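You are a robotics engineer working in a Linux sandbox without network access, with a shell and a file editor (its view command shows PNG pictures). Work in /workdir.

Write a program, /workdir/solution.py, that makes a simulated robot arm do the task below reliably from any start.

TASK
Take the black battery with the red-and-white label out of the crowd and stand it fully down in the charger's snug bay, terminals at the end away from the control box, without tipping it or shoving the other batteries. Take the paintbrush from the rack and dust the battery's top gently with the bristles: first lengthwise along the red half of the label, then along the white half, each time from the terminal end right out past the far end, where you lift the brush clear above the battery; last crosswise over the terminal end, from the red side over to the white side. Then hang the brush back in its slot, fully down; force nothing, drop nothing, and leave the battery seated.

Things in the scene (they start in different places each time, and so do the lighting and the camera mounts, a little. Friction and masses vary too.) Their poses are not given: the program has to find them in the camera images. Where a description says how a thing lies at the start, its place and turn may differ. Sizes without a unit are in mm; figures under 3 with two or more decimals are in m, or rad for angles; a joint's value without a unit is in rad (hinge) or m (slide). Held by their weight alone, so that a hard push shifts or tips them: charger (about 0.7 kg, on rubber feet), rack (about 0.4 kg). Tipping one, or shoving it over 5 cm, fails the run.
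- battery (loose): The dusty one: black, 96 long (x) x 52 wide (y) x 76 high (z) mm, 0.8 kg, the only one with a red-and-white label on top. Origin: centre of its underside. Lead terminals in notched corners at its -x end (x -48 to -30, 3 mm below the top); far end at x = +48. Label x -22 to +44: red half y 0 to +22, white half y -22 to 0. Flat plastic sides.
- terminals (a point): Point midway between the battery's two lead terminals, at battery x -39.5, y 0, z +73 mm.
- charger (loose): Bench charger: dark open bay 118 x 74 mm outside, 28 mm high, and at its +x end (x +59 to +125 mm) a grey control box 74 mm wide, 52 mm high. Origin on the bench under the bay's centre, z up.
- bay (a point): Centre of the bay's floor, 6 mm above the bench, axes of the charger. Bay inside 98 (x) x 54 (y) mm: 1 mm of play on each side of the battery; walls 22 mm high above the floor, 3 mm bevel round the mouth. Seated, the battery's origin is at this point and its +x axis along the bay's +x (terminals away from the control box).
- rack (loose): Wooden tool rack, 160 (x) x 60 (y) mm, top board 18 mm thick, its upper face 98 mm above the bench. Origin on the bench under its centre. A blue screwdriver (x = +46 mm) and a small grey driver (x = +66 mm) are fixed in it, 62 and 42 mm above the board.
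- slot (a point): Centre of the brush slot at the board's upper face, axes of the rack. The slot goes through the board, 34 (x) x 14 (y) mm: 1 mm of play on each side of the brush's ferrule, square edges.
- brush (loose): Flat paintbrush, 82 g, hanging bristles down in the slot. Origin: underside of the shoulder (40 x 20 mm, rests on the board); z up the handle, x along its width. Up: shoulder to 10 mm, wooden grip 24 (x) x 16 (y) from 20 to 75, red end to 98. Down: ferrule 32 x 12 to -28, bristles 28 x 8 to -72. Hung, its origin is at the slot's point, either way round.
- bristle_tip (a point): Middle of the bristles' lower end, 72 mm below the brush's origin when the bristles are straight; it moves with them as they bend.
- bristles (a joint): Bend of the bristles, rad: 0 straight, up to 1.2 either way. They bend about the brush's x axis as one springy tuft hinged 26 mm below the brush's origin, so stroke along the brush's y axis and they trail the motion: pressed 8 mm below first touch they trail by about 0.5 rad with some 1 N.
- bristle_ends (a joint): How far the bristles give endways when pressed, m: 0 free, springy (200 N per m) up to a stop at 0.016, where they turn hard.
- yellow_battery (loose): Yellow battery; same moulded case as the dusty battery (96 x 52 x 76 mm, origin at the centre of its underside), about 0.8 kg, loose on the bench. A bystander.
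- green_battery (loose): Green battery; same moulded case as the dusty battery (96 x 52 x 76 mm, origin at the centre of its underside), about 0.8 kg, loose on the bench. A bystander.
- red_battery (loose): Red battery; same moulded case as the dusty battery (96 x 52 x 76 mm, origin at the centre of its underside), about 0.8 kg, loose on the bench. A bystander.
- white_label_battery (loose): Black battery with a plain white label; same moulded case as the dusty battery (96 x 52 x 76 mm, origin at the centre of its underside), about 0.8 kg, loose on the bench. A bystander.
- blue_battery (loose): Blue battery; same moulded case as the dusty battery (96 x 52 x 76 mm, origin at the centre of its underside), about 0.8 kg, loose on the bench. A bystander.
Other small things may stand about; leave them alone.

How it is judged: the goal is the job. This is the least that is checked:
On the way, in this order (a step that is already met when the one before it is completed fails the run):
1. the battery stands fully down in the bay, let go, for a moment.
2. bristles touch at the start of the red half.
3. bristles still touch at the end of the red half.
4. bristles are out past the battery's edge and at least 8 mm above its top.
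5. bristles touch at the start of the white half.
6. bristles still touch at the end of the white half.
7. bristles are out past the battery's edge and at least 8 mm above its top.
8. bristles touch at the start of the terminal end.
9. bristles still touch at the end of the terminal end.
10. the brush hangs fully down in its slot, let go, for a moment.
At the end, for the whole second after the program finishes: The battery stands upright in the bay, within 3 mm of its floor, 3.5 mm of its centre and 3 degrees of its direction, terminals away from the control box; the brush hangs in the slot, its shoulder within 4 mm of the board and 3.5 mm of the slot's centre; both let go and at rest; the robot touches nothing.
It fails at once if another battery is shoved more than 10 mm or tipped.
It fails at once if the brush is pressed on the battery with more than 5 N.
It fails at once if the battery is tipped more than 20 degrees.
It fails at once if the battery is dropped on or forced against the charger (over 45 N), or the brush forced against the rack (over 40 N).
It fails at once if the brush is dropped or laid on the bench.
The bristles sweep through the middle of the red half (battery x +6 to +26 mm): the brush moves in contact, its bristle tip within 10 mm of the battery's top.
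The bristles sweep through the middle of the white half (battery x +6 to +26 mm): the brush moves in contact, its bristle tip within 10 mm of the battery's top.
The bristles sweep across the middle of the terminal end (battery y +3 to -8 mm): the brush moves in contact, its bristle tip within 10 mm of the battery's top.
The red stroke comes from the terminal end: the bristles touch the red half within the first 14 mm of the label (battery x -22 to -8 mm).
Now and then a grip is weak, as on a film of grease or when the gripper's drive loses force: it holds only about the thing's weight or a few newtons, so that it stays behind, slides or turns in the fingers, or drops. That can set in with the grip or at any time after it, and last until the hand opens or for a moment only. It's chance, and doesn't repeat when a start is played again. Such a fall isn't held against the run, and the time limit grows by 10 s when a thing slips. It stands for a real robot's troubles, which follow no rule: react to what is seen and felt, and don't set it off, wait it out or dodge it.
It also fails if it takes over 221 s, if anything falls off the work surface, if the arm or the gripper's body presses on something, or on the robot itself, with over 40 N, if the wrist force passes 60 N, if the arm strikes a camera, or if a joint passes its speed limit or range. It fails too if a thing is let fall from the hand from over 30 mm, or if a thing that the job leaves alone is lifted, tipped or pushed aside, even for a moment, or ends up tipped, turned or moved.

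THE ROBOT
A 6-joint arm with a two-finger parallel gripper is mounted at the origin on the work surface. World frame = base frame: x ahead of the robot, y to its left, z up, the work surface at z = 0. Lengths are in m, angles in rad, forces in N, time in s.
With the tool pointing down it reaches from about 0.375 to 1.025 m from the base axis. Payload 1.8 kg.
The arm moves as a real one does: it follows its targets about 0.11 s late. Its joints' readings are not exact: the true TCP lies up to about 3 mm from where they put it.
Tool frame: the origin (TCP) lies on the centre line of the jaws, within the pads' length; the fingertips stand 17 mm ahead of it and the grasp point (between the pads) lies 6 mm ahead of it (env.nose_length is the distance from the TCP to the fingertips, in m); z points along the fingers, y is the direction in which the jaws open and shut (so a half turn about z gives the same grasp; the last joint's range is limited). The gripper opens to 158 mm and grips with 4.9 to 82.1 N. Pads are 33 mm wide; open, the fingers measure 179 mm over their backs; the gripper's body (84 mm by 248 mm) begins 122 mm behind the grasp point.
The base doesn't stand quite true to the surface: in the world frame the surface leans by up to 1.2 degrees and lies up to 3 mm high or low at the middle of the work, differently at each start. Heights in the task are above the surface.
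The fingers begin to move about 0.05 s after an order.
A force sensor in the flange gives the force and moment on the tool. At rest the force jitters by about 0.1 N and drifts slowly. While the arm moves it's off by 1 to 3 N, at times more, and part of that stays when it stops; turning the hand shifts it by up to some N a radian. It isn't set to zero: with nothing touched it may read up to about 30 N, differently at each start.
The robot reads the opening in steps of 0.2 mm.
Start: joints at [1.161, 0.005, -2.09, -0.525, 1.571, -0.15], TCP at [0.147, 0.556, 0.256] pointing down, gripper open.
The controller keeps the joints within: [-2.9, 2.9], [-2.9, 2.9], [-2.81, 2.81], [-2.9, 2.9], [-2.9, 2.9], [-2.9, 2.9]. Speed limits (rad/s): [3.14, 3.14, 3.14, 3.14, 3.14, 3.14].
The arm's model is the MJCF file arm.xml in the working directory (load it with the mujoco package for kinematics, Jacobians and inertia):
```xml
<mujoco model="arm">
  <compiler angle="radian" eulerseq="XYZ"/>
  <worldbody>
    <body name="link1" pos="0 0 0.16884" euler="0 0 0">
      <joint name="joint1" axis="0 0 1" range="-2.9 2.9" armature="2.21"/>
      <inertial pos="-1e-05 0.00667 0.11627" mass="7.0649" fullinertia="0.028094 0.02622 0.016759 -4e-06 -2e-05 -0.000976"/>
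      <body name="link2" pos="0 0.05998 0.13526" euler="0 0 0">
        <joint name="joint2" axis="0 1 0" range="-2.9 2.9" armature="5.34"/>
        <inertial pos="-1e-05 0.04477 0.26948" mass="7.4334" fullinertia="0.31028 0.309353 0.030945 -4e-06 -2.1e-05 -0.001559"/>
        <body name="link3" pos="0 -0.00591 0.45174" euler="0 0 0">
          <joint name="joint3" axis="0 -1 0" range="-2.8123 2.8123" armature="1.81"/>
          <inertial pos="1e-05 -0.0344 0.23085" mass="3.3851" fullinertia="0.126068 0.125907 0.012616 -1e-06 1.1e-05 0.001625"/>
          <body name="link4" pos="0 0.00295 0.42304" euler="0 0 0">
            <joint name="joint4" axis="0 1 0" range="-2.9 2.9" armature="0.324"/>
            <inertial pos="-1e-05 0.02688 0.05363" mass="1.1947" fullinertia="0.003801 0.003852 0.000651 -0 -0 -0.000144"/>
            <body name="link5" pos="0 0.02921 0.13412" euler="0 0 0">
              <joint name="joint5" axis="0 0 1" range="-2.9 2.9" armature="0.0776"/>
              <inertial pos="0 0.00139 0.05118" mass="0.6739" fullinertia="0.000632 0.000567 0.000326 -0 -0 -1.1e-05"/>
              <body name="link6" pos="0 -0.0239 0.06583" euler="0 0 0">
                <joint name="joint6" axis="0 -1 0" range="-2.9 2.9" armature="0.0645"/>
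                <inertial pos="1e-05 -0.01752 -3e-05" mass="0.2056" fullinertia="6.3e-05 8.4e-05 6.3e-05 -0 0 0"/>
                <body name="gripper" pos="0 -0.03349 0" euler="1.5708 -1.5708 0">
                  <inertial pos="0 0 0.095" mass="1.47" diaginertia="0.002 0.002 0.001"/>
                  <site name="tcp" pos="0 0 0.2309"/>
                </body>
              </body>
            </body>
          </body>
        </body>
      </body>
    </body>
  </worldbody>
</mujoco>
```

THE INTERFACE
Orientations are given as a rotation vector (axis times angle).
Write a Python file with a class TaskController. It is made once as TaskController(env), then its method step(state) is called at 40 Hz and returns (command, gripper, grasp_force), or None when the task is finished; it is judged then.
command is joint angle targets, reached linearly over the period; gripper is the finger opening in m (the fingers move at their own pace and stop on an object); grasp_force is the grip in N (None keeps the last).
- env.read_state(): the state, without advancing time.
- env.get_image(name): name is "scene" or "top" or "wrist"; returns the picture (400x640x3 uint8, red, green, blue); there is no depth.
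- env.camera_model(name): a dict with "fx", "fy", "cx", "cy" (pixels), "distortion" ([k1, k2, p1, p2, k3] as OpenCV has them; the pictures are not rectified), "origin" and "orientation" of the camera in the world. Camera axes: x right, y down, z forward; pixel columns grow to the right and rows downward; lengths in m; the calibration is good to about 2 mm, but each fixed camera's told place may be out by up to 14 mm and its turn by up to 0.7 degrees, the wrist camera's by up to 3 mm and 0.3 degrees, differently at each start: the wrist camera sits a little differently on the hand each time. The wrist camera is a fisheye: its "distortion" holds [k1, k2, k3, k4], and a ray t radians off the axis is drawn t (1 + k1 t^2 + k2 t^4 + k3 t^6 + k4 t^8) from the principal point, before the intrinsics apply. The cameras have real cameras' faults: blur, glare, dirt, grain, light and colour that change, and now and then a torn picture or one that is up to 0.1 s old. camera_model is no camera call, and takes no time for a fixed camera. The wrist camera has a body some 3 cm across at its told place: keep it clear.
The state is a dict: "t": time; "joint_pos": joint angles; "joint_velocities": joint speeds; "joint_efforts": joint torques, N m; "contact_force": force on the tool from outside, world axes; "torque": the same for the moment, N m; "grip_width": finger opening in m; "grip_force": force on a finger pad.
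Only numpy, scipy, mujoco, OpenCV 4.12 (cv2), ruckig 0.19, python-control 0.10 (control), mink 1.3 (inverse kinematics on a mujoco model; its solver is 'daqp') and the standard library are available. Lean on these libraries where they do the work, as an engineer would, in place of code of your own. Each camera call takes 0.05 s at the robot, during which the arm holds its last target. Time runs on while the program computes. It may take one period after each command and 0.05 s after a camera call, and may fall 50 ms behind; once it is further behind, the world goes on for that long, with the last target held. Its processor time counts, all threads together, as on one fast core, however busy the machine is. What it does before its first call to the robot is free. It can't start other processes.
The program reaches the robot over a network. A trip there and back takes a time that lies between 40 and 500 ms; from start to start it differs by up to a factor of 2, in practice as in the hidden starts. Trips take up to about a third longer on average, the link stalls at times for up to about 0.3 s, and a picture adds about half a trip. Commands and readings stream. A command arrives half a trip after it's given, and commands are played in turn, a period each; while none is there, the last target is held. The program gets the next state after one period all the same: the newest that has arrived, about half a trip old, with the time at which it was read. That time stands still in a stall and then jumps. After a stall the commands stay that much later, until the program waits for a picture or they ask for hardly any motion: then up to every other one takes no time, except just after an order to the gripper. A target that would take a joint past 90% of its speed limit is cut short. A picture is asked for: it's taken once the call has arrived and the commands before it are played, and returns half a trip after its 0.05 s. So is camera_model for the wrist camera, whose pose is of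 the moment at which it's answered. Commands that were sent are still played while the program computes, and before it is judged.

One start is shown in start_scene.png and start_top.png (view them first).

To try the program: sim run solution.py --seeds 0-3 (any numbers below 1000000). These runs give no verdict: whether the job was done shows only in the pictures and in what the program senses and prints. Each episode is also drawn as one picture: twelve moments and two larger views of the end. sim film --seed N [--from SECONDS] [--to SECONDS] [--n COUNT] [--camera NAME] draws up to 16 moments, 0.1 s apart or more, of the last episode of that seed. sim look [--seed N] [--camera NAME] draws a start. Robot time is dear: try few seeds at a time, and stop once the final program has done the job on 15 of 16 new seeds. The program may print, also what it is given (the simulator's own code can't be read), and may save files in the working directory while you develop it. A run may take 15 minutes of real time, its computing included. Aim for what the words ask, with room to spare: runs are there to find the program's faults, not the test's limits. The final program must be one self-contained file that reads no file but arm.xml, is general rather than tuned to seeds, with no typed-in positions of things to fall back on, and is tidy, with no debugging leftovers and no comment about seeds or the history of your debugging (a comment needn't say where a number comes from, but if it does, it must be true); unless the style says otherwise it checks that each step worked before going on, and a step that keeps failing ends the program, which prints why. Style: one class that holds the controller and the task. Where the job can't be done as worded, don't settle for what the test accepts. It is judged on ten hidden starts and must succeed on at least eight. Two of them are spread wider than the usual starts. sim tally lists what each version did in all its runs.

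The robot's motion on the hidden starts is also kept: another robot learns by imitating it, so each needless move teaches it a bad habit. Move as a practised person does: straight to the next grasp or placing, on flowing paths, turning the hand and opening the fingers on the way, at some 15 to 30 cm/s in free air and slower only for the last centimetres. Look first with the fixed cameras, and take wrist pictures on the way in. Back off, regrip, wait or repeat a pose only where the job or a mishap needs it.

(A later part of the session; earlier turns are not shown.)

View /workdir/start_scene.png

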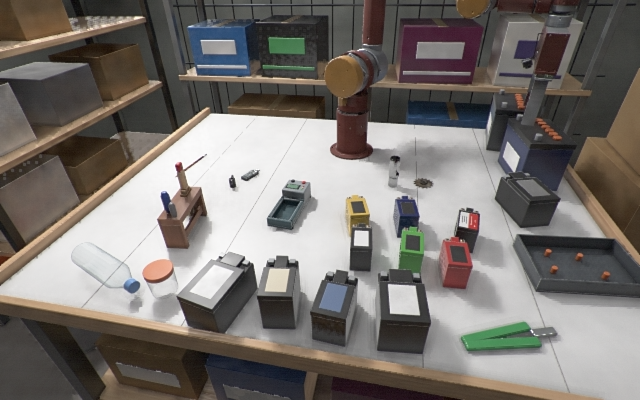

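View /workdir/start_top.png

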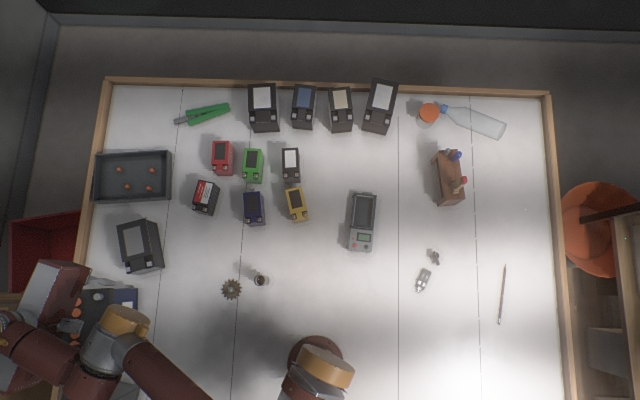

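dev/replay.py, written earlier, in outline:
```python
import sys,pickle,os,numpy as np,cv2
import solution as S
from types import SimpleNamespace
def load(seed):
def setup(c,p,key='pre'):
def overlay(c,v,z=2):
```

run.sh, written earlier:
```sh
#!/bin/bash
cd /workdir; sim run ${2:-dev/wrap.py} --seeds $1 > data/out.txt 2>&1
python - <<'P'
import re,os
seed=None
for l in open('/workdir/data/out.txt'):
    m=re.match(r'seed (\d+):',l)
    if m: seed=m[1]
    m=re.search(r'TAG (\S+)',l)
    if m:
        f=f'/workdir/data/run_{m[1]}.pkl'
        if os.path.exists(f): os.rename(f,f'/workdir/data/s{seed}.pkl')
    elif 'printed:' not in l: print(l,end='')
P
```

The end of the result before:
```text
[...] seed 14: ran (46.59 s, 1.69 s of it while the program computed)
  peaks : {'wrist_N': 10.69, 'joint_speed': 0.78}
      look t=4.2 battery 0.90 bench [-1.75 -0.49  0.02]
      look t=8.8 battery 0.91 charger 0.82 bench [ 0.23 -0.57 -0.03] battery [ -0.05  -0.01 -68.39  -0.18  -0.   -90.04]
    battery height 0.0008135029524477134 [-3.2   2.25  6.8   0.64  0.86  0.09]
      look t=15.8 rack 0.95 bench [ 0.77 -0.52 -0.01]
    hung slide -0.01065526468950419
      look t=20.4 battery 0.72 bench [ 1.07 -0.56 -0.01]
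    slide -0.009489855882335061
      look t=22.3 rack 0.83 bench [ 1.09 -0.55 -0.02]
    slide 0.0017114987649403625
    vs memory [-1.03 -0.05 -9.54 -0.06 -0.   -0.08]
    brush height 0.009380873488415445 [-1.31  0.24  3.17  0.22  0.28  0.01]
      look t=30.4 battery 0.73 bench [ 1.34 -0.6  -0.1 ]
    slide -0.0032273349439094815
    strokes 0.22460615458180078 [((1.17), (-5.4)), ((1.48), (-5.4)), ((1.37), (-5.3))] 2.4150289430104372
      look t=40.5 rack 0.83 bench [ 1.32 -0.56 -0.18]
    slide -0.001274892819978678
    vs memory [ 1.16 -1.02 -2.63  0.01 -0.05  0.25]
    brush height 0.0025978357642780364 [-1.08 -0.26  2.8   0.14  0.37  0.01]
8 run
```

```bash
cd /workdir; cat > dev/d.py <<'E'
from replay import *
from scipy.signal import find_peaks
class Env:
    def __init__(s,d): s.f={n:(im,l) for n,im,l in d['fixed']}
    def get_image(s,n): return s.f[n][0]
    def camera_model(s,n): return s.f[n][1]
def opts(c):
  for q in range(4):
    size=(.096 if q%2 else .052); g=S.shift(z=S.BATTERY_GRASP,yaw=q*np.pi/2); pick,put=c.where('battery')@g,c.where('charger')@S.matrix(S.BAY)@g
    print('  ',q,c.clearance(pick,size+.014,['battery']),c.clearance(put,size+.014,['battery','charger']),c.wrist_angle(pick),c.wrist_angle(put))
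d,c=load(9); c.env=Env(d); c.hand=S.shift(.15,.55,.25,1.3); c.assume('brush',S.SLOT,(.5,.5,.1,.1,.1,.5),'rack'); print(c.survey(list(S.LAYERS)))
for n in S.LAYERS: print(n,c.local(n)/S.MM_DEG)
opts(c); top=d['fixed'][0][1]
d,c=load(13); o=[]
for i in (0,1):
    c.view=setup(c,d['pics'][i],'post'); print(S.pose_of(c.hand)/S.MM_DEG,c.local('battery')/S.MM_DEG); opts(c); print(c.obstructed(c.where('battery')@S.shift(z=.07,yaw=np.pi/2),.11)); o.append(overlay(c,c.view))
save(o+[cv2.resize(top,None,fx=2,fy=2)],2)
for s in (7,8,10,11,12,13,14):
  d,c=load(s); L=d['log']; g=L[:,23]; on=(L[:,24]==0)&(g>1); print('seed',s,'grip',np.unique((g[on]/5).round()*5,return_counts=True))
  br=on&(L[:,22]<.02); i0=np.argmax(br)+2; M=S.matrix(L[i0,7:13]); base=L[i0-25:i0-12,13:16].mean(0); print('   force after close',(L[i0+3:i0+9,13:16].mean(0))@M[:3,:3])
  for i in find_peaks(L[:,15]*br,height=2.5,prominence=2,distance=20)[0]:
    r=(np.linalg.inv(M)@S.matrix(L[i-6,7:13]))[:3,3]*1e3; cm=(np.linalg.inv(M)@S.matrix(L[i-16,1:7]))[:3,3]*1e3
    if abs(r[:2]).max()<6: print('    ',L[i,0].round(1),r,'cmd',cm[:2],L[i,13:16])
E
python dev/d.py
```

View /workdir/m.png

```text
[]
battery [489.32 172.91   0.     0.     0.     6.  ]
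yellow battery [421.3   77.33   0.     0.     0.     6.  ]
green battery [620.51 365.26   0.     0.     0.    28.  ]
red battery [470.7  349.33   0.     0.     0.    -4.  ]
blue battery [583.  85.   0.   0.   0.  -2.]
white-label battery [614.88 217.68   0.     0.     0.     4.  ]
charger [491.8  -13.76   0.     0.     0.   188.  ]
rack [ 606.45 -266.87    0.      0.      0.     10.  ]
   0 0.0202034631901846 0.02835448763085962 0.11462108138980476 2.8470294567737735
   1 0.014671593520068402 0.03 -1.4561752454050916 1.276233129978877
   2 0.020203463190184574 0.028354487630859602 -3.0269715721999884 -0.2945631968160196
   3 0.014671593520068402 0.03 1.6854174081847013 -1.8653595236109157
[634.27 394.12 155.99  -0.06  -0.01  88.01] [614.96 377.03   0.    -0.    -0.     0.97]
   0 0.03 0.03 0.446560209934586 2.980508559374905
   1 0.03 0.03 -1.124235163902652 1.4097130133285658
   2 0.03 0.03 -2.695032443655207 -0.16108409421488812
   3 0.03 0.03 2.017357489687141 -1.7318796402612278
False
[610.04 345.32 190.45  -0.01   0.    87.02] [617.35 377.88   0.04   0.     0.     0.84]
   0 0.03 0.03 0.4480937763020103 2.9803076809130697
   1 0.03 0.03 -1.122696748448952 1.4095166864105542
   2 0.03 0.03 -2.693498877287782 -0.16128497267672293
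   3 0.03 0.03 2.018895905140841 -1.732075967179239
False
seed 7 grip (array([40., 60.]), array([1780,  305]))
   force after close [ 0.07  0.15 -0.32]
     34.6 [ 0.43 -0.93 27.78] cmd [-0.18  0.05] [-1.43  1.5   8.33]
     55.5 [-0.1  -0.8  27.48] cmd [-0.92  0.2 ] [-1.93  1.34  8.6 ]
     57.1 [-1.43 -2.02 27.52] cmd [-2.31 -1.21] [-2.36  2.    9.89]
     58.7 [-0.01 -2.35 27.52] cmd [-0.91 -1.21] [-2.7   2.49  9.87]
     60.2 [ 1.44 -2.1  27.52] cmd [ 0.49 -1.21] [-3.24  2.55 11.16]
     62.1 [ 2.31 -2.07 27.53] cmd [ 1.89 -1.22] [-3.19  1.52  8.58]
Traceback (most recent call last):
  File "/workdir/dev/d.py", line 19, in <module>
    d,c=load(s); L=d['log']; g=L[:,23]; on=(L[:,24]==0)&(g>1); print('seed',s,'grip',np.unique((g[on]/5).round()*5,return_counts=True))
        ~~~~^^^
  File "/workdir/dev/replay.py", line 7, in load
    d=pickle.load(open(f'/workdir/data/s{seed}.pkl','rb')); c=S.TaskController(None); c.told_mount=d['mount']; c.wrist_lens=d['lens']; return d,c
                  ~~~~^^^^^^^^^^^^^^^^^^^^^^^^^^^^^^^^^^^
FileNotFoundError: [Errno 2] No such file or directory: '/workdir/data/s8.pkl'
```

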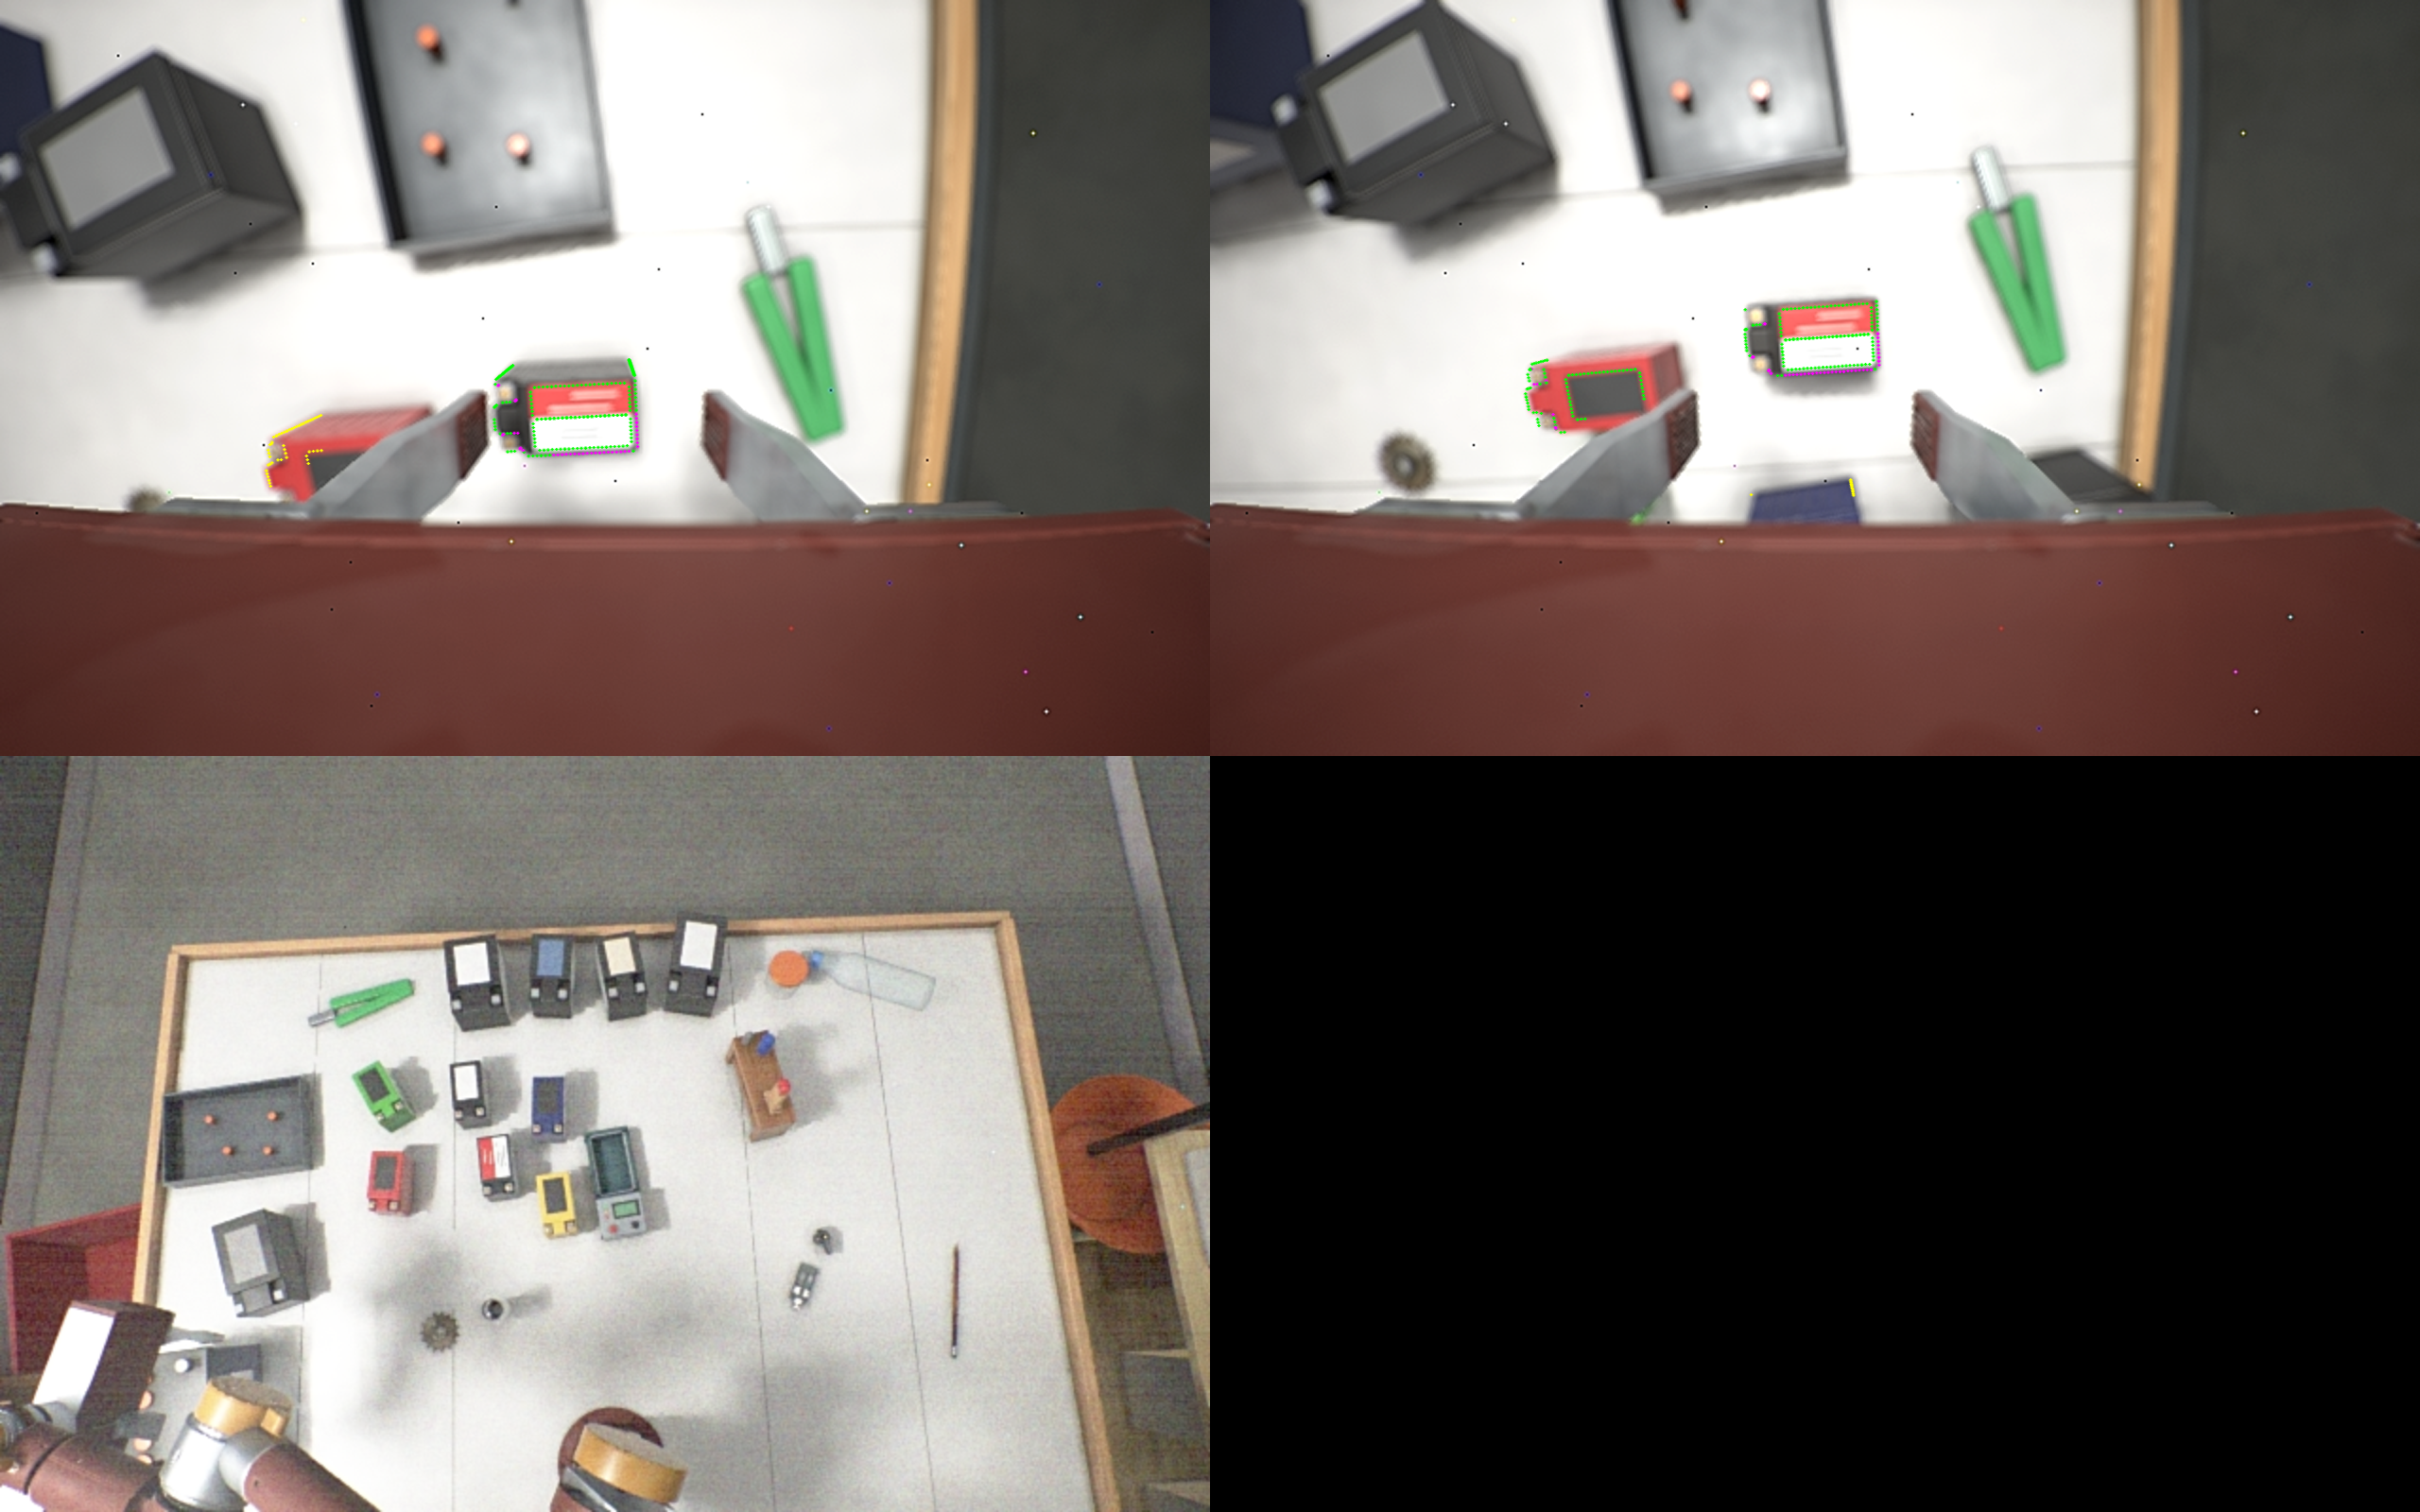

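```bash
cd /workdir && cat -n solution.py | sed -n 1,480p
```

```bash
cd /workdir && cat -n solution.py | sed -n 481,1000p
```

```bash
cd /workdir && ls -la . dev data; cat dev/run.sh dev/wrap.py dev/plot.py dev/replay.py dev/ed.py dev/d.py; sim tally
```

```text
     1	"""Seat the dusty battery in the charger, dust its top with the brush and hang the brush back.
     2	
     3	Every thing is modelled as a few coloured boxes. The fixed cameras find the things roughly by
     4	template matching. Wrist pictures then refine them, the bench's lean and the camera's mounting
     5	together, by fitting the boxes' edges in an iterated Kalman filter. The task is a generator that
     6	yields once a control period.
     7	
     8	A pose is (x, y, z, roll, pitch, yaw). The hand frame is the tool frame turned so that z is up.
     9	"""
    10	import functools
    11	import itertools
    12	from collections import deque
    13	from types import SimpleNamespace
    14	
    15	import cv2
    16	import mink
    17	import mujoco
    18	import numpy as np
    19	import ruckig
    20	from scipy.ndimage import gaussian_filter1d
    21	from scipy.spatial.transform import Rotation
    22	
    23	MM, DEG = 1e-3, np.pi / 180
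    24	MM_DEG = np.array([MM, MM, MM, DEG, DEG, DEG])
    25	PERIOD = 0.025
    26	FLIP = np.diag([1.0, -1.0, -1.0, 1.0])
    27	
    28	# Speeds in m/s and rad/s, and the (acceleration, jerk) limits of shifting and of turning.
    29	FREE_SPEED, NEAR_SPEED, GENTLE_SPEED, TURN_SPEED = 0.28, 0.16, 0.08, 2.0
    30	SHIFT_LIMITS, TURN_LIMITS = (0.8, 6.0), (4.5, 28.0)
    31	RAMP = 0.3  # Least time in which a move gathers its speed, so that the arm does not shake.
    32	WRIST_RANGE = 2.8
    33	FLANGE = 0.2644  # Height of the force sensor above the TCP.
    34	# How far friction holds each joint back when it reverses, until the servo's integrator catches up.
    35	REVERSAL_LAG = np.array([6.0, 5.0, 5.5, 6.0, 0.0, 0.0]) * 1e-3
    36	TRIES = 4
    37	
    38	COLOURS = dict(
    39	    bench=(215, 215, 215), black=(60, 60, 62), red=(205, 60, 60), white=(230, 230, 230),
    40	    lead=(170, 160, 150), yellow=(205, 180, 80), green=(95, 170, 85), blue=(75, 75, 125),
    41	    brick=(175, 70, 75), dark=(85, 85, 85), teal=(85, 105, 112), pit=(50, 65, 70),
    42	    grey=(150, 155, 160), panel=(150, 155, 160), display=(110, 170, 125), wood=(155, 108, 78), tan=(175, 150, 105),
    43	    azure=(55, 85, 190), driver=(110, 115, 120), steel=(140, 140, 140), bristle=(165, 155, 140),
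    44	    hand=(0, 0, 0))
    45	PALETTE = np.array(list(COLOURS.values()), float)
    46	NO_EDGES = [list(COLOURS).index(c) for c in ('azure', 'driver', 'grey', 'hand')]  # Rounded, or in the way.
    47	OPPONENT = np.array([[0.2, 0.2, 0.2], [1, -1, 0], [0.55, 0.55, -1.1]], np.float32)
    48	
    49	
    50	def battery_boxes(case, *label):
    51	    return [(case, -30, 48, -26, 26, 0, 76), (case, -48, -30, -26, 26, 0, 64),
    52	            (case, -48, -30, -9, 9, 64, 76), ('lead', -45, -34, 12, 23, 64, 73),
    53	            ('lead', -45, -34, -23, -12, 64, 73), *((*patch, 76, 76.2) for patch in label)]
    54	
    55	
    56	# Boxes in each thing's own frame: (colour, x from, x to, y from, y to, z from, z to) in mm.
    57	BYSTANDERS = {
    58	    f'{name} battery': battery_boxes(case, (label, -15, 41, -17, 17))
    59	    for name, case, label in [('yellow', 'yellow', 'dark'), ('green', 'green', 'dark'),
    60	                              ('red', 'brick', 'dark'), ('blue', 'blue', 'dark'),
    61	                              ('white-label', 'black', 'white')]}
    62	THINGS = dict(
    63	    battery=battery_boxes('black', ('red', -22, 44, 0, 22), ('white', -22, 44, -22, 0)),
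    64	    charger=[('teal', -59, 59, 30, 37, 0, 28), ('teal', -59, 59, -37, -30, 0, 28),
    65	             ('teal', -59, -52, -30, 30, 0, 28), ('teal', 52, 59, -30, 30, 0, 28),
    66	             ('teal', -52, 52, -30, 30, 0, 25), ('pit', -48.5, 48.5, -26.5, 26.5, 25, 25.1),
    67	             ('grey', 59, 125, -37, 37, 0, 52), ('panel', 63, 121, -33, 33, 52, 52.1), ('dark', 71, 97, -13, 29, 52, 53),
    68	             ('display', 74, 94, -10, 26, 53, 53.2), ('red', 107, 118, -24, -13, 52, 56),
    69	             ('dark', 107, 118, 13, 24, 52, 56)],
    70	    rack=[('wood', -80, 80, -30, 30, 80, 98), ('wood', -80, -68, -30, 30, 0, 80),
    71	          ('wood', 68, 80, -30, 30, 0, 80), ('azure', 36, 56, -19, 1, 98, 160),
    72	          ('driver', 60, 72, 6, 18, 98, 140)],
    73	    brush=[('tan', -20, 20, -10, 10, 0, 10), ('tan', -12, 12, -8, 8, 10, 75),
    74	           ('red', -11, 11, -7, 7, 75, 97), ('steel', -16, 16, -6, 6, -28, 0),
    75	           ('bristle', -14, 14, -4, 4, -72, -28)],
    76	    **BYSTANDERS)
    77	HAND = dict(
    78	    hand=[('hand', -42, 42, -124, 124, 116, 200)],
    79	    left=[('hand', -17, 17, 0, 11, -17, 20), ('hand', -19, 19, 0, 19, 20, 116)],
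    80	    right=[('hand', -17, 17, -11, 0, -17, 20), ('hand', -19, 19, -19, 0, 20, 116)])
    81	BAY = np.array([0, 0, 6, 0, 0, 0]) * MM_DEG
    82	SLOT = np.array([-43, 0, 98, 0, 0, 0]) * MM_DEG
    83	BATTERY_TOP, BRISTLE_TIP = 76 * MM, 72 * MM
    84	# Height of the TCP in a gripped thing's frame. On the battery, the fingertips pass over the control box.
    85	BATTERY_GRASP, BRUSH_GRASP = 70 * MM, 45 * MM
    86	RED_RIM = np.array([6.5, 0, 95.6]) * MM  # Where the rounded red end forms the brush's outline, seen along it.
    87	BAY_BIAS = 1.5 * MM  # How much too far along the hand's x the wrist camera puts the bay, as felt at its walls.
    88	PRESS = 6 * MM  # How far the bristles are pressed below first touch.
    89	# Strokes: where the bristles land (battery x, y in mm), their heading, and how far the brush goes on.
    90	STROKES = [((-26, 12), (1, 0), 108), ((-26, -12), (1, 0), 108), ((-38, 22), (0, -1), 80)]
    91	
    92	# Level cuts by which a thing is recognised: (z, x from, x to, y from, y to, OPPONENT channels).
    93	LAYERS = dict(
    94	    {name: [(76, -54, 54, -30, 30, [0, 1, 2])] for name in ['battery', *BYSTANDERS]},
    95	    charger=[(28, -68, 52, -48, 48, [0, 1, 2]), (52, 56, 128, -36, 36, [0, 1, 2])],
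    96	    rack=[(98, -84, 84, -42, 42, [0, 1, 2]), (148, 22, 70, -33, 15, [2]),
    97	          (188, -66, -18, -24, 24, [1])])
    98	WORK_CENTRE, WORK_REACH = np.array([0.53, 0.0]), (0.27, 0.62)
    99	
   100	# The filter's state is one pose for each of these. 'mount' is the error of the wrist camera's
   101	# told place and 'sway' that of the joint readings at one picture.
   102	FRAMES = ['bench', 'mount', 'sway', *THINGS]
   103	NUDGE = 1e-6
   104	HAND_ROW = 262  # Below this row of a wrist picture the gripper's body is in the way.
   105	
   106	
   107	def matrix(pose):
   108	    """Homogeneous transforms of one pose or of an array of poses."""
   109	    pose = np.asarray(pose, float)
   110	    flat = pose.reshape(-1, 6)
   111	    T = np.tile(np.eye(4), (len(flat), 1, 1))
   112	    T[:, :3, :3] = Rotation.from_euler('xyz', flat[:, 3:]).as_matrix()
   113	    T[:, :3, 3] = flat[:, :3]
   114	    return T.reshape(pose.shape[:-1] + (4, 4))
   115	
   116	
   117	def pose_of(T):
   118	    return np.concatenate([T[..., :3, 3], Rotation.from_matrix(T[..., :3, :3]).as_euler('xyz')], -1)
   119	
   120	
   121	def shift(x=0.0, y=0.0, z=0.0, yaw=0.0):
   122	    return matrix([x, y, z, 0, 0, yaw])
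   123	
   124	
   125	def carry(T, points):
   126	    return points @ T[:3, :3].T + T[:3, 3]
   127	
   128	
   129	def wrap(angle):
   130	    return (angle + np.pi) % (2 * np.pi) - np.pi
   131	
   132	
   133	def camera_pose(lens):
   134	    T = shift(*lens['origin'])
   135	    T[:3, :3] = Rotation.from_rotvec(lens['orientation']).as_matrix()
   136	    return T
   137	
   138	
   139	def project(lens, points):
   140	    """Pixels of points given in the camera's frame, for a fisheye or an ordinary lens."""
   141	    z = np.maximum(points[..., 2], 1e-3)
   142	    x, y, k = points[..., 0] / z, points[..., 1] / z, lens['distortion']
   143	    r2 = x * x + y * y + 1e-18
   144	    if len(k) == 4:
   145	        angle = np.arctan(np.sqrt(r2))
   146	        scale = angle * np.polyval([*k[::-1], 1], angle ** 2) / np.sqrt(r2)
   147	        x, y = x * scale, y * scale
   148	    else:
   149	        scale = np.polyval([k[4], k[1], k[0], 1], np.minimum(r2, 1.5))
   150	        x, y = (x * scale + 2 * k[2] * x * y + k[3] * (r2 + 2 * x * x),
   151	                y * scale + 2 * k[3] * x * y + k[2] * (r2 + 2 * y * y))
   152	    return np.stack([lens['fx'] * x + lens['cx'], lens['fy'] * y + lens['cy']], -1)
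   153	
   154	
   155	def sample(image, pixels):
   156	    return cv2.remap(image, pixels.astype(np.float32), None, cv2.INTER_LINEAR,
   157	                     borderMode=cv2.BORDER_REPLICATE)
   158	
   159	
   160	@functools.cache
   161	def templates(name, step):
   162	    """The thing's layers as seen from straight above, at `step` mm a pixel."""
   163	    boxes = THINGS[name] + ([('red', -55, -31, -8, 8, 173, 196)] if name == 'rack' else [])
   164	    pictures = []
   165	    for z, x0, x1, y0, y1, channels in LAYERS[name]:
   166	        plan = np.full((x1 - x0, y1 - y0, 3), COLOURS['bench'], np.float32)
   167	        for colour, xa, xb, ya, yb, low, high in sorted(boxes, key=lambda box: box[6]):
   168	            if low <= z + 2 and high >= z - 12:
   169	                rows, columns = np.maximum([[xa - x0, xb - x0], [ya - y0, yb - y0]], 0).astype(int)
   170	                plan[slice(*rows), slice(*columns)] = COLOURS[colour]
   171	        plan = cv2.GaussianBlur(plan, (0, 0), 1 + step / 4)
   172	        plan = cv2.resize(plan, None, fx=1 / step, fy=1 / step, interpolation=cv2.INTER_AREA)
   173	        pictures.append(plan @ OPPONENT[channels].T)
   174	    return pictures
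   175	
   176	
   177	def match(view, name, centre, reach, yaws, step, count=1):
   178	    """The `count` best places, as rows (score, x, y, yaw), for a thing standing near `centre`."""
   179	    cell, reach = step * MM, np.broadcast_to(reach, 2)
   180	    half = reach + 1.2 * MM * np.abs([layer[1:5] for layer in LAYERS[name]]).max()
   181	    shape = (2 * half / cell).astype(int)
   182	    grid = centre - half + cell * np.moveaxis(np.indices(shape), 0, -1)
   183	    image = view.image if step < 5 else cv2.GaussianBlur(view.image, (0, 0), 1)
   184	    plans = []
   185	    for z, *_, channels in LAYERS[name]:
   186	        points = carry(view.from_bench, np.dstack([grid, np.full(shape, z * MM)]))
   187	        plans.append(sample(image, project(view.lens, points)) @ OPPONENT[channels].T)
   188	    found = []
   189	    for yaw in yaws:
   190	        turn = shift(yaw=yaw)[:2, :2]
   191	        margin = np.ceil(np.abs(turn.T) @ reach / cell).astype(int)
   192	        score = 0
   193	        for layer, plan, template in zip(LAYERS[name], plans, templates(name, step)):
   194	            first = half / cell + turn @ (np.array([layer[1], layer[3]]) / step + 0.5 - margin)
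   195	            turned = cv2.warpAffine(plan, np.c_[turn[::-1, ::-1], first[::-1]],
   196	                                    (2 * margin + template.shape[:2])[::-1].tolist(),
   197	                                    flags=cv2.INTER_LINEAR | cv2.WARP_INVERSE_MAP)
   198	            score = score + cv2.matchTemplate(turned, template, cv2.TM_CCOEFF_NORMED) / len(plans)
   199	        for _ in range(count):
   200	            at = np.array(np.unravel_index(score.argmax(), score.shape))
   201	            found.append((score[tuple(at)], *(centre + turn @ (at - margin) * cell), yaw))
   202	            cv2.circle(score, at[::-1].tolist(), 40 // step, -1, -1)
   203	    found, best = np.array(sorted(found, reverse=True)), []
   204	    while len(found) and len(best) < count:
   205	        best.append(found[0])
   206	        found = found[np.linalg.norm(found[:, 1:3] - found[0, 1:3], axis=1) > 0.03]
   207	    return best
   208	
   209	
   210	@functools.cache
   211	def edge_points(name, held):
   212	    """Rows (point, direction, edge number) along a thing's edges; lower ones only if it is held."""
   213	    rows = []
   214	    edges = itertools.product(THINGS[name], range(3), (0, 1), (0, 1))
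   215	    for number, ((_, *box), axis, i, j) in enumerate(edges):
   216	        box = np.reshape(box, (3, 2))
   217	        u, v = [a for a in range(3) if a != axis]
   218	        length = box[axis, 1] - box[axis, 0]
   219	        if length < 8 or (v == 2 and j == 0 and not (held and box[2, 0] == 0)):
   220	            continue
   221	        for along in np.linspace(box[axis, 0] + 3, box[axis, 1] - 3, int(length / 3)):
   222	            point = np.zeros(3)
   223	            point[[axis, u, v]] = along, box[u, i], box[v, j]
   224	            rows.append([*point * MM, *np.eye(3)[axis], number])
   225	    return np.array(rows)
   226	
   227	
   228	def extent(change):
   229	    """Size of a change of pose, in metres at the rim of the hand."""
   230	    return np.linalg.norm(change * [1, 1, 1, 0.1, 0.1, 0.1], axis=-1)
   231	
   232	
   233	def profile(change, speed):
   234	    """Share of a straight, jerk-limited move that is done at the end of each period."""
   235	    length, turn = np.linalg.norm(change[:3]) + 1e-6, np.linalg.norm(change[3:]) + 1e-6
   236	    acceleration, jerk = SHIFT_LIMITS
   237	    limits = np.minimum(np.array([speed, acceleration, min(jerk, 4 * speed / RAMP ** 2)]) / length,
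   238	                        np.array([TURN_SPEED, *TURN_LIMITS]) / turn)
   239	    move, trajectory = ruckig.InputParameter(1), ruckig.Trajectory(1)
   240	    move.current_position, move.target_position = [0.0], [1.0]
   241	    move.max_velocity, move.max_acceleration, move.max_jerk = limits[:, None].tolist()
   242	    ruckig.Ruckig(1).calculate(move, trajectory)
   243	    times = np.linspace(0, trajectory.duration, int(trajectory.duration / PERIOD) + 2)[1:]
   244	    return np.array([trajectory.at_time(t)[0][0] for t in times])
   245	
   246	
   247	def blended(start, legs):
   248	    """Poses, a period apart, along legs (goal, speed, blend).
   249	
   250	    Each leg sets out when the one before it has `blend` metres left to go.
   251	    """
   252	    parts, begin, at = [], 0, start
   253	    for goal, speed, blend in legs:
   254	        change = goal - at
   255	        share = profile(change, speed)
   256	        parts.append((begin, share, change))
   257	        begin += np.argmax((1 - share) * extent(change) <= blend + 1e-9)
   258	        at = goal
   259	    ticks = np.arange(max(begin + len(share) for begin, share, _ in parts))
   260	    return start + sum(np.outer(np.interp(ticks - begin, np.arange(len(share)), share, left=0), change)
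   261	                       for begin, share, change in parts)
   262	
   263	
   264	class TaskController:
   265	    def __init__(self, env):
   266	        cv2.setNumThreads(1)
   267	        self.env = env
   268	        self.arm = mink.Configuration(mujoco.MjModel.from_xml_path('arm.xml'))
   269	        self.reach_task = mink.FrameTask('tcp', 'site', position_cost=1.0, orientation_cost=1.0)
   270	        self.joint_limits = [mink.ConfigurationLimit(self.arm.model)]
   271	        self.build_world()
   272	        self.mean = np.zeros((len(FRAMES), 6))
   273	        self.covariance = np.eye(self.mean.size)
   274	        self.parent = dict.fromkeys(THINGS, 'bench')
   275	        self.assume('bench', 0, (0, 0, 2.5, 0.5, 0.5, 0))
   276	        self.assume('mount', 0, (1.5, 1.5, 1.5, 0.15, 0.15, 0.15))
   277	        self.rough = set(LAYERS)  # Things that the wrist camera has not placed yet.
   278	        self.blocked = set()  # Ways to grip the battery (0 sides, 1 ends) that something obstructs.
   279	        self.press = PRESS
   280	        self.wrenches = deque(maxlen=3)  # Latest readings of force and moment.
   281	        self.wrench_zero = np.zeros(6)
   282	        self.opening, self.grip = 0.158, 60.0
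   283	        self.held_width, self.lost_at, self.fell = 0.0, None, False
   284	        self.joints = self.pose = None
   285	        self.heading, self.integrated = np.zeros(6), np.zeros(6)
   286	        self.script = self.job()
   287	
   288	    def step(self, state):
   289	        self.sense(state)
   290	        if self.joints is None:
   291	            self.joints, self.pose = np.array(state['joint_pos']), pose_of(self.hand)
   292	        try:
   293	            next(self.script)
   294	        except StopIteration:
   295	            return None
   296	        except RuntimeError as reason:
   297	            print(f'Stopped: {reason}')
   298	            return None
   299	        self.arm.update(self.joints)
   300	        self.reach_task.set_target(mink.SE3.from_matrix(matrix(self.pose) @ FLIP))
   301	        for _ in range(2):
   302	            velocity = mink.solve_ik(self.arm, [self.reach_task], PERIOD, 'daqp', 1e-9,
   303	                                     limits=self.joint_limits)
   304	            self.arm.integrate_inplace(velocity, PERIOD)
   305	        change, self.joints = self.arm.q - self.joints, self.arm.q
   306	        return self.joints + self.friction_lead(change), self.opening, self.grip
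   307	
   308	    def friction_lead(self, change):
   309	        """Lead each joint that reverses, until the servo's integrator, idle at speed, has caught up."""
   310	        self.heading = np.clip(self.heading + change / 0.5e-3, -1, 1)
   311	        rate = 4.0 / (1 + (np.abs(change).max() / PERIOD / 0.4) ** 4)
   312	        self.integrated += (self.heading - self.integrated) * rate * PERIOD
   313	        return REVERSAL_LAG / 2 * (self.heading - self.integrated)
   314	
   315	    # ---------------------------------------------------------------- sensing
   316	
   317	    def sense(self, state):
   318	        self.state = state
   319	        self.arm.update(np.array(state['joint_pos']))
   320	        self.hand = self.arm.get_transform_frame_to_world('tcp', 'site').as_matrix() @ FLIP
   321	        self.wrenches.append(np.r_[state['contact_force'], state['torque']])
   322	        if self.lost_at is None and self.width < self.held_width - 4 * MM:
   323	            self.lost_at = self.hand
   324	
   325	    def tare(self):
   326	        self.wrench_zero = np.mean(self.wrenches, axis=0)
   327	
   328	    @property
   329	    def wrench(self):
   330	        """Change of the force, and of the moment about the flange, since the last tare."""
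   331	        return np.mean(self.wrenches, axis=0) - self.wrench_zero
   332	
   333	    @property
   334	    def width(self):
   335	        return self.state['grip_width']
   336	
   337	    # ---------------------------------------------------------------- model of the scene
   338	
   339	    def build_world(self):
   340	        """A MuJoCo model of all boxes, for sight lines and clearances."""
   341	        boxes = [(name, *box) for name, shape in {**THINGS, **HAND}.items() for box in shape]
   342	        spans = np.reshape([box[2:] for box in boxes], (-1, 3, 2)) * MM
   343	        bodies = ''.join(
   344	            '<body mocap="true"><geom type="box" group="%d" size="%g %g %g"/></body>'
   345	            % (box[0] == 'hand', *np.diff(span)[:, 0] / 2) for box, span in zip(boxes, spans))
   346	        self.world = mujoco.MjModel.from_xml_string(f'<mujoco><worldbody>{bodies}</worldbody></mujoco>')
   347	        self.world_data = mujoco.MjData(self.world)
   348	        self.box_owner = np.array([box[0] for box in boxes])
   349	        self.box_centre = np.array([shift(*centre) for centre in spans.mean(2)])
   350	        # The last entry serves rays that hit no box.
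   351	        self.box_colour = np.array([list(COLOURS).index(box[1]) for box in boxes] + [0])
   352	
   353	    def assume(self, name, pose, spread, parent=None):
   354	        """Set a frame's pose in its parent afresh, with standard deviations in mm and degrees."""
   355	        index = FRAMES.index(name)
   356	        block = slice(6 * index, 6 * index + 6)
   357	        self.mean[index] = pose
   358	        self.covariance[block, :] = self.covariance[:, block] = 0
   359	        self.loosen(name, spread)
   360	        if parent:
   361	            self.parent[name] = parent
   362	
   363	    def loosen(self, name, spread):
   364	        diagonal = 6 * FRAMES.index(name) + np.arange(6)
   365	        self.covariance[diagonal, diagonal] += (spread * MM_DEG + 1e-6) ** 2
   366	
   367	    def nudged(self):
   368	        """Frames of the filter's state, followed by those with each of its entries raised by NUDGE."""
   369	        size = self.mean.size
   370	        return self.frames(mean=self.mean + NUDGE * np.eye(size + 1, size, -1).reshape(size + 1, -1, 6))
   371	
   372	    def relative(self, name, parent):
   373	        """Pose of a thing in another frame, and its Jacobian by the filter's state."""
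   374	        frames = self.nudged()
   375	        poses = pose_of(np.linalg.inv(frames[parent]) @ frames[name])
   376	        return poses[0], wrap(poses[1:] - poses[0]).T / NUDGE
   377	
   378	    def reparent(self, name, parent):
   379	        """Tie a thing to another frame, keeping what is known about it."""
   380	        pose, jacobian = self.relative(name, parent)
   381	        index, transition = FRAMES.index(name), np.eye(self.mean.size)
   382	        transition[6 * index:6 * index + 6] = jacobian
   383	        self.covariance = transition @ self.covariance @ transition.T
   384	        self.mean[index], self.parent[name] = pose, parent
   385	
   386	    def settle(self, name, parent, seat):
   387	        """Learn from the held thing having come to rest on its seat, and leave it there."""
   388	        self.loosen('sway', (0.3, 0.3, 0.3, 0, 0, 0))
   389	        pose, jacobian = self.relative(name, parent)
   390	        jacobian = jacobian[:3]
   391	        noise = np.diag(np.array([0.8, 0.8, 0.4]) * MM) ** 2
   392	        gain = self.covariance @ jacobian.T @ np.linalg.inv(jacobian @ self.covariance @ jacobian.T + noise)
   393	        self.mean += (gain @ (seat - pose)[:3]).reshape(-1, 6)
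   394	        self.covariance -= gain @ jacobian @ self.covariance
   395	        self.assume(name, seat, (0.6, 0.6, 0.1, 0.1, 0.1, 0.5), parent)
   396	
   397	    def local(self, name):
   398	        return self.mean[FRAMES.index(name)]
   399	
   400	    def frames(self, hand=None, mean=None):
   401	        """World transforms of everything, for one filter state or for an array of them."""
   402	        hand = self.hand if hand is None else hand
   403	        own = dict(zip(FRAMES, np.moveaxis(matrix(self.mean if mean is None else mean), -3, 0)))
   404	        sway = hand @ own['sway'] @ np.linalg.inv(hand)
   405	        world = dict(hand=hand, camera=hand @ own['mount'] @ self.told_mount,
   406	                     bench=sway @ shift(*WORK_CENTRE) @ own['bench'] @ shift(*-WORK_CENTRE))
   407	        for name in sorted(THINGS, key=lambda name: self.parent[name] in THINGS):
   408	            world[name] = world[self.parent[name]] @ own[name]
   409	        return world
   410	
   411	    def where(self, name):
   412	        return self.frames()[name]
   413	
   414	    def arrange(self, frames, width):
   415	        frames = dict(frames, left=frames['hand'] @ shift(y=width / 2),
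   416	                      right=frames['hand'] @ shift(y=-width / 2))
   417	        boxes = np.array([frames[name] for name in self.box_owner]) @ self.box_centre
   418	        self.world_data.mocap_pos[:] = boxes[:, :3, 3]
   419	        self.world_data.mocap_quat[:] = Rotation.from_matrix(boxes[:, :3, :3]).as_quat(scalar_first=True)
   420	        mujoco.mj_kinematics(self.world, self.world_data)
   421	
   422	    def cast(self, eye, points):
   423	        """Number of, and distance to, the first box on the way to each point; -1 for none."""
   424	        rays = points.reshape(-1, 3) - eye
   425	        rays /= np.linalg.norm(rays, axis=1, keepdims=True)
   426	        box, distance = np.zeros(len(rays), np.int32), np.zeros(len(rays))
   427	        mujoco.mj_multiRay(self.world, self.world_data, eye, rays.ravel(),
   428	                           np.array([1, 0, 0, 0, 0, 0], np.uint8), True, -1, box, distance, None,
   429	                           len(rays), 10.0)
   430	        shape = points.shape[:-1]
   431	        return box.reshape(shape), np.where(box < 0, 10, distance).reshape(shape)
   432	
   433	    def on_hand(self):
   434	        return np.isin(self.box_owner, [*HAND, *(name for name in THINGS if self.parent[name] == 'hand')])
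   435	
   436	    def clearance(self, hand, width, ignore=(), limit=0.03):
   437	        """Least distance, up to `limit`, from the hand and what it holds to the other things."""
   438	        self.arrange(self.frames(hand), width)
   439	        moving = self.on_hand()
   440	        still = ~moving & ~np.isin(self.box_owner, ignore)
   441	        centre, radius = self.world_data.geom_xpos, self.world.geom_rbound
   442	        gap = np.linalg.norm(centre[:, None] - centre, axis=2) - radius[:, None] - radius
   443	        pairs = np.argwhere(np.outer(moving, still) & (gap < limit))
   444	        return min((mujoco.mj_geomDistance(self.world, self.world_data, a, b, limit, None)
   445	                    for a, b in pairs), default=limit)
   446	
   447	    # ---------------------------------------------------------------- vision
   448	
   449	    def fixed_view(self, camera):
   450	        lens = self.env.camera_model(camera)
   451	        return SimpleNamespace(image=self.env.get_image(camera).astype(np.float32), lens=lens,
   452	                               from_bench=np.linalg.inv(camera_pose(lens)))
   453	
   454	    def survey(self, names):
   455	        """Find things anywhere on the bench with the fixed cameras. Returns those not found."""
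   456	        top, side = self.fixed_view('top'), self.fixed_view('scene')
   457	        candidates = []
   458	        for name in names:
   459	            for place in match(top, name, WORK_CENTRE, WORK_REACH, np.arange(0, 360, 20) * DEG, 8, 6):
   460	                yaws = place[3] + np.r_[-12:13:6, 168:193:6] * DEG
   461	                place, = match(top, name, place[1:3], 0.012, yaws, 3)
   462	                confirmed, = match(side, name, place[1:3], 0.036, place[3:], 3)
   463	                candidates.append((0.7 * place[0] + 0.3 * confirmed[0], name, place))
   464	        taken = {}
   465	        for score, name, place in sorted(candidates, key=lambda c: -c[0]):
   466	            vacant = all(np.linalg.norm(place[1:3] - other) > 0.055 for other in taken.values())
   467	            if name not in taken and vacant and score > 0.4:
   468	                yaws = place[3] + np.arange(-4, 5, 2) * DEG
   469	                (_, x, y, yaw), = match(top, name, place[1:3], 0.004, yaws, 2)
   470	                self.assume(name, (x, y, 0, 0, 0, yaw), (8, 8, 3 if name in BYSTANDERS else 0.4, 0.1, 0.1, 3), 'bench')
   471	                taken[name] = place[1:3]
   472	        return [name for name in names if name not in taken]
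   473	
   474	    def in_sight(self, frames, points):
   475	        """Which points are inside the wrist picture and not behind the hand or what it holds."""
   476	        eye = frames['camera'][:3, 3]
   477	        pixels = project(self.wrist_lens, carry(np.linalg.inv(frames['camera']), points))
   478	        box, _ = self.cast(eye, points)
   479	        return ((pixels > 0).all(1) & (pixels < [640, HAND_ROW + 10]).all(1)
   480	                & ~(self.on_hand()[box] & (box >= 0)))
```

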